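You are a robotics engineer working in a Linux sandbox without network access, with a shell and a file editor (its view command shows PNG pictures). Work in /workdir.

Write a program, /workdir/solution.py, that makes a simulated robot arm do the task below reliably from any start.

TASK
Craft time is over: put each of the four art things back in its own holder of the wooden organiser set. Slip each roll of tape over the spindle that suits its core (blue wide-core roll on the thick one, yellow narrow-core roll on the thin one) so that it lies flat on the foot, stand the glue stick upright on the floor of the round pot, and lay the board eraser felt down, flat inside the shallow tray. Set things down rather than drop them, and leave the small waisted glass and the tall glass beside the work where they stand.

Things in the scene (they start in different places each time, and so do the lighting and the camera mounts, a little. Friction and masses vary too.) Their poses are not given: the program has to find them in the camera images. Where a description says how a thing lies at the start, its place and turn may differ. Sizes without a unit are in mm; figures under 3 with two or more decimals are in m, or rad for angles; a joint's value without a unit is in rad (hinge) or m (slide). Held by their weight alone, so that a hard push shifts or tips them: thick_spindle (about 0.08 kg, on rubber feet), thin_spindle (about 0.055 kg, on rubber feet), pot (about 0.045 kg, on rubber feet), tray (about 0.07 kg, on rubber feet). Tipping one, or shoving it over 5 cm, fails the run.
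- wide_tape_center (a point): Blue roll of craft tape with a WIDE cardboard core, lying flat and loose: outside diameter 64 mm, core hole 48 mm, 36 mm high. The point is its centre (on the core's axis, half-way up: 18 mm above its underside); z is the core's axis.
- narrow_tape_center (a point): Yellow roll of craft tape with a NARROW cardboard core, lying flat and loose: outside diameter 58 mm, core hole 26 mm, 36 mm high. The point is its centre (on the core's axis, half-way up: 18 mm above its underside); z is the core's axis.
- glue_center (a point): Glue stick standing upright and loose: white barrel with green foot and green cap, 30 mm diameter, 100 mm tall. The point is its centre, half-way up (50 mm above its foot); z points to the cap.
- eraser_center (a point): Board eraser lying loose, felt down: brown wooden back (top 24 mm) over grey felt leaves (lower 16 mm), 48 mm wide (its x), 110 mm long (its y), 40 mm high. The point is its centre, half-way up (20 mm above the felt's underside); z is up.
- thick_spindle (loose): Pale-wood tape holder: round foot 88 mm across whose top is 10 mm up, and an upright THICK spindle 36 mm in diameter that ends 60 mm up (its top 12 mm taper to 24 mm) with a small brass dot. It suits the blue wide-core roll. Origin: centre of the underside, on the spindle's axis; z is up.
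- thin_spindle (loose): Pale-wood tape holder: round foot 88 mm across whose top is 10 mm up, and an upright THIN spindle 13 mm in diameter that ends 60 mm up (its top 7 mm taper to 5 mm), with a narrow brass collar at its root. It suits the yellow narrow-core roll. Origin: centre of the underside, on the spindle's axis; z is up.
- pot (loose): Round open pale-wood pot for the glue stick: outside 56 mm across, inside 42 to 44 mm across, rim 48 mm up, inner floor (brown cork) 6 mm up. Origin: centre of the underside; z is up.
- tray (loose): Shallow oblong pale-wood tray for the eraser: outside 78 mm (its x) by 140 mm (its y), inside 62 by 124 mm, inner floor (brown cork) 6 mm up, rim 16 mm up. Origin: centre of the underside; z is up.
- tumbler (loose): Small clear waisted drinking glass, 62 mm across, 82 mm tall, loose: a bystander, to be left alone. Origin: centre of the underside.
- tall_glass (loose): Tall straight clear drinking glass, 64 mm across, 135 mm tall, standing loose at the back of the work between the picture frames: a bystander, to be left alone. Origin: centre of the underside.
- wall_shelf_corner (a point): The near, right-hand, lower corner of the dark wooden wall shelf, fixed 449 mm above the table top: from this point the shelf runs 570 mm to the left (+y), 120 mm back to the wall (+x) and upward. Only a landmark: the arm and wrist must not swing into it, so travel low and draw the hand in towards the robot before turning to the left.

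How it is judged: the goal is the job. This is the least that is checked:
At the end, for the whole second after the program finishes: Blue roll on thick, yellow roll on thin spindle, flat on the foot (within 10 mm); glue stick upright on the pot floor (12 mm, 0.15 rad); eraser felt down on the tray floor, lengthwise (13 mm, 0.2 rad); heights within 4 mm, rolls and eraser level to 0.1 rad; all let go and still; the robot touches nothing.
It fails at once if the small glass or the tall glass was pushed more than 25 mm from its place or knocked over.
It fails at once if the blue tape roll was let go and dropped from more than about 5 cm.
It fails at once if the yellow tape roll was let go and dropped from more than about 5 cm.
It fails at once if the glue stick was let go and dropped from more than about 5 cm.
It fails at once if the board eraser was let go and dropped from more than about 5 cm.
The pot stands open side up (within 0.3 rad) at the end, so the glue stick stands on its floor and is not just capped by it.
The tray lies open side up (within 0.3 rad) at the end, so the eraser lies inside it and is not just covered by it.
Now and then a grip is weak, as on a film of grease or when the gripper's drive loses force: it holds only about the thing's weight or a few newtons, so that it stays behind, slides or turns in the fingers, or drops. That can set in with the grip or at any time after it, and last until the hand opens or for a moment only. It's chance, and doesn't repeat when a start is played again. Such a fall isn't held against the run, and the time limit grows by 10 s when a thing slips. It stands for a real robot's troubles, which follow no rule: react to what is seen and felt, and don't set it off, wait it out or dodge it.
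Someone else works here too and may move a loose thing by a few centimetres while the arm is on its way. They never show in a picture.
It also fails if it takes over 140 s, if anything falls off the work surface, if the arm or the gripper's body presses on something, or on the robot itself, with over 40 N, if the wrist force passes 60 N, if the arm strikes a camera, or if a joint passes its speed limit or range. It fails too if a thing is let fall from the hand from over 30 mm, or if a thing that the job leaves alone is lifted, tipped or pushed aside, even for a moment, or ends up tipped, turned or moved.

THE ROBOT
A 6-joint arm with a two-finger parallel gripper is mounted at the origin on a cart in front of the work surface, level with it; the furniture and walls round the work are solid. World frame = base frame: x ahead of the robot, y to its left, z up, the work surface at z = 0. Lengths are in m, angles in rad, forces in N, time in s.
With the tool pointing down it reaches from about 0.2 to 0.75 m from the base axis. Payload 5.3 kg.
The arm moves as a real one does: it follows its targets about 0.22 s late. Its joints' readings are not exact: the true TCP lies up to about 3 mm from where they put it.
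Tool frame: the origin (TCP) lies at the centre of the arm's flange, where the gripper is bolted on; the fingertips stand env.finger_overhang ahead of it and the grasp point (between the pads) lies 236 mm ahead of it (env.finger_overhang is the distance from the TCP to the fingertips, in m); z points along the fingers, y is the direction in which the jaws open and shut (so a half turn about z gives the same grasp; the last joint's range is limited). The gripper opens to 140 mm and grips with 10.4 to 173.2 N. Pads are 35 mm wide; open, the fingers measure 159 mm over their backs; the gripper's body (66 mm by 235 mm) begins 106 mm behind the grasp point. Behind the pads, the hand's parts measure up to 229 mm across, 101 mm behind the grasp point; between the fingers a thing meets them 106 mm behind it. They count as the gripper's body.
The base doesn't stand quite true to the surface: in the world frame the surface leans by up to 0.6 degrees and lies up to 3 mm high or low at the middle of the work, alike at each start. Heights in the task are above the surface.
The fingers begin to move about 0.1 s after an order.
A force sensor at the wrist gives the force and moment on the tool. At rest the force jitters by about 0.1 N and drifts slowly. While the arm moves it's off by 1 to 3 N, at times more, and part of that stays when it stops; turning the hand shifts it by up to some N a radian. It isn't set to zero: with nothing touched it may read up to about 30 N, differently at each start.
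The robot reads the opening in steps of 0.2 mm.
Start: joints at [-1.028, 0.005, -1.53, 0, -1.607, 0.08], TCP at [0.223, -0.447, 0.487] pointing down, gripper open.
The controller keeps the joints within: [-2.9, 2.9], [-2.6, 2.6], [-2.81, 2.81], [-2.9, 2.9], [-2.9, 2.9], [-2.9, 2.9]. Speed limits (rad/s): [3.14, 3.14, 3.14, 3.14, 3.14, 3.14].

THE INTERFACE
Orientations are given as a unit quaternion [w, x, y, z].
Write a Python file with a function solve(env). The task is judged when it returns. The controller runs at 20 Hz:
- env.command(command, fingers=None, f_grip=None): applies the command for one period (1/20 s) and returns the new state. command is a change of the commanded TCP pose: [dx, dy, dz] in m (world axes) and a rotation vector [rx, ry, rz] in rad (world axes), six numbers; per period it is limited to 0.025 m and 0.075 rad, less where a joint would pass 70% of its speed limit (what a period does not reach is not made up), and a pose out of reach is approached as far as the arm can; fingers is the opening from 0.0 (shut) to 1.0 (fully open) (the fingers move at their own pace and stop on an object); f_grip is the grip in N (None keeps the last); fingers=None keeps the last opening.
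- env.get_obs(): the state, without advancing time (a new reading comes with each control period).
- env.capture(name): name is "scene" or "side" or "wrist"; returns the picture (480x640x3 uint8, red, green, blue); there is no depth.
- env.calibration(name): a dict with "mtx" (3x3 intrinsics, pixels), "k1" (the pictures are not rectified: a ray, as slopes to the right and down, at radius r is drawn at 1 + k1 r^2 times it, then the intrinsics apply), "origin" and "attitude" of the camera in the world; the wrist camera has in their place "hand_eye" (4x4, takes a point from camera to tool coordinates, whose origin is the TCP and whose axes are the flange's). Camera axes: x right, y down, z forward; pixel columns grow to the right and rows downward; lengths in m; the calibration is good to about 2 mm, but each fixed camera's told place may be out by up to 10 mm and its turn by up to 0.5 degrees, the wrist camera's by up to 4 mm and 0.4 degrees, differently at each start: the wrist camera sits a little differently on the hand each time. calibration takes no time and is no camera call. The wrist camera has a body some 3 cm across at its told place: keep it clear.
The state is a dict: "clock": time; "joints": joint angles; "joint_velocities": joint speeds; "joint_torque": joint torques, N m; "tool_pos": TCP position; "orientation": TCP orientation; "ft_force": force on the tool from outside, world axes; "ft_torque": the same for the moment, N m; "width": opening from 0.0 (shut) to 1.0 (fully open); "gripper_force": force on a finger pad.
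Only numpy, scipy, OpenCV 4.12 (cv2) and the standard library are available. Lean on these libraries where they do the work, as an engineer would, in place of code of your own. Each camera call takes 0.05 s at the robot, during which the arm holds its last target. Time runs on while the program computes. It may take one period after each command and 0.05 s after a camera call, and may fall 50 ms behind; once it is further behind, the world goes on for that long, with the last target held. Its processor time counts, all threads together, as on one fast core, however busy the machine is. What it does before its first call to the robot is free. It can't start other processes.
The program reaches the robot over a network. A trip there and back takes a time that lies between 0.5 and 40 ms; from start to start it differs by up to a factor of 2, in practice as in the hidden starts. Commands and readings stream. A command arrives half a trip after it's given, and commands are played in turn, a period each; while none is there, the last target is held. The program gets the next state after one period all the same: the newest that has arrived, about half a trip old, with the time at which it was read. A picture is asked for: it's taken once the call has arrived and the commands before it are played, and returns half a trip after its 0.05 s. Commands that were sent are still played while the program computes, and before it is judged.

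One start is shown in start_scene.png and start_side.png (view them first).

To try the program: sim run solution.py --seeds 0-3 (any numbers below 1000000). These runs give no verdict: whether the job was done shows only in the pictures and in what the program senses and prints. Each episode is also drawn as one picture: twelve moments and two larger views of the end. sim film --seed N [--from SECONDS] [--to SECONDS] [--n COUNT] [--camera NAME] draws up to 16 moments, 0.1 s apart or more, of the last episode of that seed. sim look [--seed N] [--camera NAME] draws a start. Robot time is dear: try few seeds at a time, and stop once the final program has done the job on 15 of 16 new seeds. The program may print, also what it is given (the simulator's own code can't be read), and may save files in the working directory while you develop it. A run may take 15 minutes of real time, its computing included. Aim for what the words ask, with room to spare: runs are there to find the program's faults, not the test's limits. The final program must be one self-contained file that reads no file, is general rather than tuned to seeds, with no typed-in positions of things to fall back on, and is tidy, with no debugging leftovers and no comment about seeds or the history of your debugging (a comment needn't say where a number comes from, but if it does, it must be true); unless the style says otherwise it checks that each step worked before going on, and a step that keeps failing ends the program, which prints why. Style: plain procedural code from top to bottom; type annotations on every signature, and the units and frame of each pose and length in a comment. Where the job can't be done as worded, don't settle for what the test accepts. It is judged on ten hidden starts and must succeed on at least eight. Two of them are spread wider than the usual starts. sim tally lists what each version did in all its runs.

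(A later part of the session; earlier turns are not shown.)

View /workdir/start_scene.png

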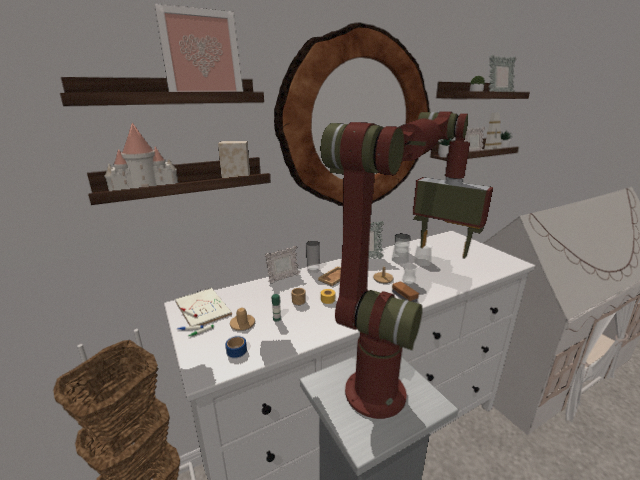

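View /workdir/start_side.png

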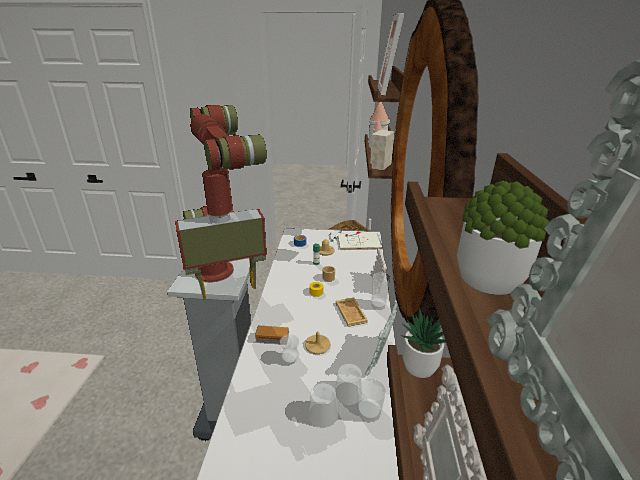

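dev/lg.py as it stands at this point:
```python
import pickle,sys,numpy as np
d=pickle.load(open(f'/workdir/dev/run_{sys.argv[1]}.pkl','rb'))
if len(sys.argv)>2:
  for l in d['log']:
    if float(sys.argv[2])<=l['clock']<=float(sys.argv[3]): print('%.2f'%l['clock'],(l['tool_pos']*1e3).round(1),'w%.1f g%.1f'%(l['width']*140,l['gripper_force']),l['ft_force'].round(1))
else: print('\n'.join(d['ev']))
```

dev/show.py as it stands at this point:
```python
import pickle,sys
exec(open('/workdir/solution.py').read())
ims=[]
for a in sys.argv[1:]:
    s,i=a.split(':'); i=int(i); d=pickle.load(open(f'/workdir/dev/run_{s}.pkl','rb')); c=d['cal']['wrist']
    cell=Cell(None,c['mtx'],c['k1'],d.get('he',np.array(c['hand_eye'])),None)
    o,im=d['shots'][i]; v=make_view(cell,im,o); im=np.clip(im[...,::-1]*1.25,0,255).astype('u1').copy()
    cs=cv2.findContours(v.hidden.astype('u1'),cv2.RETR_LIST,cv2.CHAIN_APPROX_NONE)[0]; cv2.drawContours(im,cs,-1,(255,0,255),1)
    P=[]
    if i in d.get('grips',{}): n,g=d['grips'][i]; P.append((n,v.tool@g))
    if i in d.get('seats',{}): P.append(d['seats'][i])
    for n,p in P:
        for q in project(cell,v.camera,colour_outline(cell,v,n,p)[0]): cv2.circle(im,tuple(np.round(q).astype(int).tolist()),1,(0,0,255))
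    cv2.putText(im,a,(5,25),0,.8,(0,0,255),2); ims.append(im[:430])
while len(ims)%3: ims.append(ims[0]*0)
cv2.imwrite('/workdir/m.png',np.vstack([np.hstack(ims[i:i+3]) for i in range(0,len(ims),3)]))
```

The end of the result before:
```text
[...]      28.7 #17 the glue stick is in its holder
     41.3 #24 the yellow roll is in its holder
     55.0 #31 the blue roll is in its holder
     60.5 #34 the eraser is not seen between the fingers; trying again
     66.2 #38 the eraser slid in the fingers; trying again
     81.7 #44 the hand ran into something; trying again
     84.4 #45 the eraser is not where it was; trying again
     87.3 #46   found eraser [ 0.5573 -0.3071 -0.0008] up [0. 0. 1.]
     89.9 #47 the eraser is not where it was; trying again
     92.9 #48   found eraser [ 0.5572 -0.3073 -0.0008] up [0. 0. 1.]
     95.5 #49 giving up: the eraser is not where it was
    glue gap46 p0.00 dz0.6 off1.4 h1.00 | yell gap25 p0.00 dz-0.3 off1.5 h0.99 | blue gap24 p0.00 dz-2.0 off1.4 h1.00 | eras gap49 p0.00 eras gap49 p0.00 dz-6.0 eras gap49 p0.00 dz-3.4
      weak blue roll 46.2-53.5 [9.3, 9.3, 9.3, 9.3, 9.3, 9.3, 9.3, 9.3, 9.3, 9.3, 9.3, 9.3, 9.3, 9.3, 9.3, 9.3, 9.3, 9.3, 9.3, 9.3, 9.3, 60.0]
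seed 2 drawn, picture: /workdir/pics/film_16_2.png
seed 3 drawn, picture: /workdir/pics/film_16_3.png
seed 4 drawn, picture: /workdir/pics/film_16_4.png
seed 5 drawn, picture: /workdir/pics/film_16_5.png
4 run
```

```bash
cd /workdir; python3 dev/lg.py 5 | tail -32 | cut -c1-250; python3 dev/show.py 5:33 5:34 5:38 5:42 5:43 5:44 5:45 5:46 5:47;  python3 dev/lg.py 5 78.5 82.5 | awk 'NR%2'; python3 dev/lg.py 5 65.2 66.5| awk 'NR%2'
```

View /workdir/m.png

```text
 43.9 #26 track {'blue roll': '[353.5 404.6  -2.3] h1.00 g0.00 m0.00'}
 43.9 #26 plan blue roll Plan(cost=np.float64(0.19634954084936207), gap=np.float32(0.023681184), pick=array([ 0.3525,  0.4056,  0.0187, -0.0047,  0.    ]), span=np.float64(0.0634), place_yaw=np.float64(-0.2617993877991494))
 46.9 #28 grip blue roll [ -0.8  -0.1 257.5] [352.8 404.2  21.8] h0.62 g0.00 m0.00 w62.2
 49.9 #29 grip blue roll [ -0.8  -0.1 257.5] [522.4 -51.2  89.4] h0.62 g0.00 m0.00 w62.2
 49.9 #29 track {'thick spindle': '[590.7 -70.3  -1.4] h1.00 g0.00 m0.00'}
 50.9 #30 grip blue roll [ -0.8  -0.1 257.5] [590.2 -70.4  84.2] h0.62 g0.00 m0.00 w62.2
 50.9 #30 track {'thick spindle': '[589.9 -70.8  -1.4] h0.57 g0.00 m0.00'}
 53.5 #30 lower -0.00204
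 55.0 #31 track {'thick spindle': '[589.4 -70.8  -1.4] h0.86 g0.00 m0.14'}
 55.0 #31 seated blue roll True [590.6 -70.1   8.6] h1.00 g0.00 m0.00 0.001366900399690346
 57.3 #32 track {'eraser': '[428.2  43.6  -1.5] h1.00 g0.00 m0.00', 'thick spindle': '[592.6 -69.9  -1.4] h0.42 g0.00 m0.07', 'thin spindle': '[406.3 142.2  -1.7] h0.69 g0.00 m0.08'}
 58.3 #33 track {'eraser': '[428.1  43.4  -1.5] h0.97 g0.00 m0.03', 'thin spindle': '[406.1 141.9  -1.7] h0.50 g0.00 m0.06'}
 58.3 #33 plan eraser Plan(cost=np.float64(2.654024137272608), gap=np.float32(0.048564326), pick=array([ 0.4274,  0.0448,  0.0265, -1.2994,  0.    ]), span=np.float64(0.11), place_yaw=np.float64(-0.05796564868961562))
 62.3 #35 track {'eraser': '[429.1  43.5  -1.5] h0.99 g0.00 m0.01', 'thick spindle': '[592.6 -70.   -1.4] h0.43 g0.00 m0.07', 'thin spindle': '[406.3 142.2  -1.7] h0.68 g0.00 m0.07'}
 63.2 #36 track {'eraser': '[428.9  43.5  -1.5] h0.96 g0.00 m0.04', 'thin spindle': '[406.  142.1  -1.7] h0.47 g0.00 m0.08'}
 63.2 #36 plan eraser Plan(cost=np.float64(2.133126884265837), gap=np.float32(0.048564326), pick=array([ 0.4281,  0.0434,  0.0265, -1.2952,  0.    ]), span=np.float64(0.11), place_yaw=np.float64(-0.05796564868961562))
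 66.2 #38 grip eraser [ -1.   -0.  264.5] [428.4  43.8  22.4] h0.44 g0.10 m0.15 w109.7
 68.6 #38 lower -0.005999999999999998
 70.4 #39 track {'eraser': '[429.   45.8  -7. ] h1.00 g0.00 m0.00', 'thin spindle': '[406.4 142.2  -1.7] h0.68 g0.00 m0.07'}
 71.3 #40 track {'eraser': '[428.8  45.7  -7. ] h0.97 g0.00 m0.03', 'thin spindle': '[406.  141.8  -1.7] h0.47 g0.00 m0.07'}
 71.3 #40 plan eraser Plan(cost=np.float64(2.1351217457984584), gap=np.float32(0.048665594), pick=array([ 0.428 ,  0.0467,  0.021 , -1.2984,  0.    ]), span=np.float64(0.11), place_yaw=np.float64(-0.05796564868961562))
 74.3 #42 grip eraser [ -1.5   0.  264.5] [428.   47.   16.8] h0.56 g0.12 m0.00 w109.7
 77.6 #43 grip eraser [ -1.5   0.  264.5] [ 483.9 -301.5  126.3] h0.69 g0.00 m0.00 w109.7
 77.6 #43 track {'thick spindle': '[589.2 -67.8  -1.4] h0.68 g0.00 m0.04', 'tray': '[ 553.3 -304.7   -0.8] h1.00 g0.00 m0.00'}
 78.8 #44 grip eraser [ -1.5   0.  264.5] [ 552.8 -305.2   41.3] h0.67 g0.03 m0.00 w109.7
 78.8 #44 track {'tray': '[ 552.8 -305.3   -0.8] h0.47 g0.00 m0.00'}
 80.9 #44 lower -0.003360000000000002
 84.4 #45 track {'pot': '[ 435.2 -351.6   -0.6] h0.54 g0.00 m0.03', 'tray': '[ 552.  -309.2   -0.8] h0.86 g0.00 m0.00'}
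 87.3 #46 track {'thick spindle': '[590.1 -68.3  -1.5] h0.78 g0.03 m0.19', 'pot': '[ 436.3 -349.9   -0.6] h0.81 g0.00 m0.19', 'tray': '[ 553.5 -308.6   -0.8] h1.00 g0.00 m0.00'}
 89.9 #47 track {'pot': '[ 434.8 -351.4   -0.6] h0.62 g0.00 m0.06', 'tray': '[ 551.8 -309.    -0.8] h0.86 g0.00 m0.00'}
 92.9 #48 track {'thick spindle': '[590.  -68.8  -1.4] h0.76 g0.06 m0.18', 'pot': '[ 436.  -350.2   -0.6] h0.79 g0.00 m0.21', 'tray': '[ 553.4 -309.    -0.8] h1.00 g0.00 m0.00'}
 95.5 #49 track {'pot': '[ 434.9 -351.2   -0.6] h0.61 g0.00 m0.06', 'tray': '[ 551.8 -308.7   -0.8] h0.86 g0.00 m0.00'}
78.50 [ 548.2 -306.6  310. ] w109.7 g20.0 [ 0.  -6.8 -2.9]
78.60 [ 551.6 -306.1  307.1] w109.7 g20.0 [-0.4 -6.7 -2.5]
78.70 [ 553.2 -305.6  306.2] w109.7 g20.0 [-0.5 -7.3 -2. ]
78.86 [ 554.2 -305.2  305.8] w109.7 g20.0 [-0.4 -7.1 -1.9]
78.96 [ 554.5 -305.1  305.4] w109.7 g20.0 [-0.8 -7.1 -1.8]
79.06 [ 555.6 -305.4  304.1] w109.7 g20.0 [-0.9 -7.2 -1.9]
79.16 [ 556.6 -305.9  300.8] w109.7 g20.0 [ 0.3 -7.3 -0.6]
79.26 [ 556.1 -305.7  293.9] w109.7 g20.0 [-0.3 -6.7 -1.7]
79.36 [ 555.5 -305.4  286.3] w109.7 g20.0 [ 0.  -6.7 -2.1]
79.46 [ 555.1 -305.2  280.2] w109.7 g20.0 [-0.9 -6.9 -2.4]
79.56 [ 554.8 -305.1  276.9] w109.7 g20.0 [-0.3 -7.6 -2.1]
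79.66 [ 554.7 -305.   275.2] w109.7 g20.0 [-0.2 -6.9 -2. ]
79.76 [ 554.7 -305.   274. ] w109.7 g20.0 [-0.6 -7.  -1.8]
79.86 [ 554.7 -305.   273. ] w109.7 g20.0 [-0.5 -6.9 -1.5]
79.96 [ 554.6 -305.   272. ] w109.7 g20.0 [-0.9 -6.8 -1.4]
80.06 [ 554.6 -305.   271.1] w109.7 g20.0 [-0.4 -6.7 -1.3]
80.16 [ 554.6 -305.   270.2] w109.7 g20.0 [-0.  -6.8 -1.9]
80.26 [ 554.6 -305.   269.3] w109.7 g20.0 [-0.6 -7.1 -1.7]
80.36 [ 554.6 -305.   268.4] w109.7 g20.0 [-0.4 -7.  -1.6]
80.46 [ 554.6 -305.   267.5] w109.7 g20.0 [-0.7 -7.2 -1.4]
80.56 [ 554.6 -305.   266.6] w109.7 g20.0 [-0.5 -6.9 -1.7]
80.66 [ 554.6 -305.   266.3] w109.7 g24.1 [-2.7 -5.8  6. ]
80.76 [ 554.6 -305.   266.2] w109.7 g24.9 [-3.5 -5.5  7.7]
80.86 [ 554.6 -305.   266.2] w109.7 g24.9 [-2.8 -5.   7.7]
80.96 [ 554.6 -305.   266.2] w109.7 g24.9 [-3.1 -5.   7.8]
81.06 [ 554.7 -304.9  266.3] w114.2 g5.6 [-0.6 -1.6 10.5]
81.16 [ 554.8 -304.7  266.3] w119.8 g6.0 [-0.6 -1.4 11.1]
81.26 [ 554.8 -304.6  266.3] w120.5 g6.0 [-1.1 -1.5 11.3]
81.36 [ 554.9 -304.6  266.3] w120.5 g6.0 [-1.1 -1.1 11.5]
81.46 [ 554.9 -304.5  266.3] w120.5 g6.1 [-1.5 -1.3 11.4]
81.56 [ 554.4 -304.3  267.5] w120.7 g0.0 [-0.1 -6.4 -3.8]
81.66 [ 554.  -304.2  276.8] w120.7 g0.0 [-1.  -5.9  0.4]
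81.76 [ 554.5 -304.4  280.7] w120.7 g0.0 [-2.4 -5.8 -4.8]
81.86 [ 555.4 -304.9  280.1] w120.7 g0.0 [ 0.1 -7.3 -1.5]
81.96 [ 555.5 -304.9  280.2] w120.7 g0.0 [-1.7 -6.5 -2.8]
82.06 [ 554.4 -304.4  287.7] w120.7 g0.0 [-1.9 -6.8 -3.8]
82.16 [ 554.6 -304.5  304.8] w120.7 g0.0 [ 0.7 -6.5 -0.3]
82.26 [ 555.1 -304.7  321.1] w120.7 g0.0 [-0.5 -7.4  0.3]
82.36 [ 555.1 -304.7  330.4] w104.4 g0.0 [-0.1 -7.3 -0.2]
82.46 [ 554.9 -304.6  334.1] w80.5 g0.0 [-0.6 -7.2 -0.6]
65.22 [429.   42.9 263. ] w109.7 g20.0 [ 1.4 -5.  -0.4]
65.32 [429.   42.9 263. ] w109.7 g20.0 [ 1.2 -5.2 -0.6]
65.42 [429.   42.9 263. ] w109.7 g20.0 [ 1.7 -5.2 -0.4]
65.58 [429.   42.9 263. ] w109.7 g20.0 [ 1.2 -5.2 -0.7]
65.67 [429.   42.9 263. ] w109.7 g20.0 [ 1.4 -5.3 -0.3]
65.78 [427.7  42.7 264.8] w109.7 g20.0 [ 0.3 -5.5 -3.5]
65.88 [427.8  42.7 273.1] w109.7 g20.0 [ 1.7 -5.4 -1.5]
65.97 [428.6  42.8 280.5] w109.7 g20.0 [ 1.6 -5.  -1.2]
66.08 [428.8  42.9 284.5] w109.7 g20.0 [ 1.1 -5.3 -1.6]
66.17 [428.9  42.9 286.3] w109.7 g20.0 [ 1.2 -5.4 -1.7]
66.34 [428.9  42.9 287.5] w109.7 g20.0 [ 1.5 -5.2 -2.7]
66.44 [428.9  42.9 288.4] w109.7 g20.0 [ 1.1 -5.2 -1.8]
```

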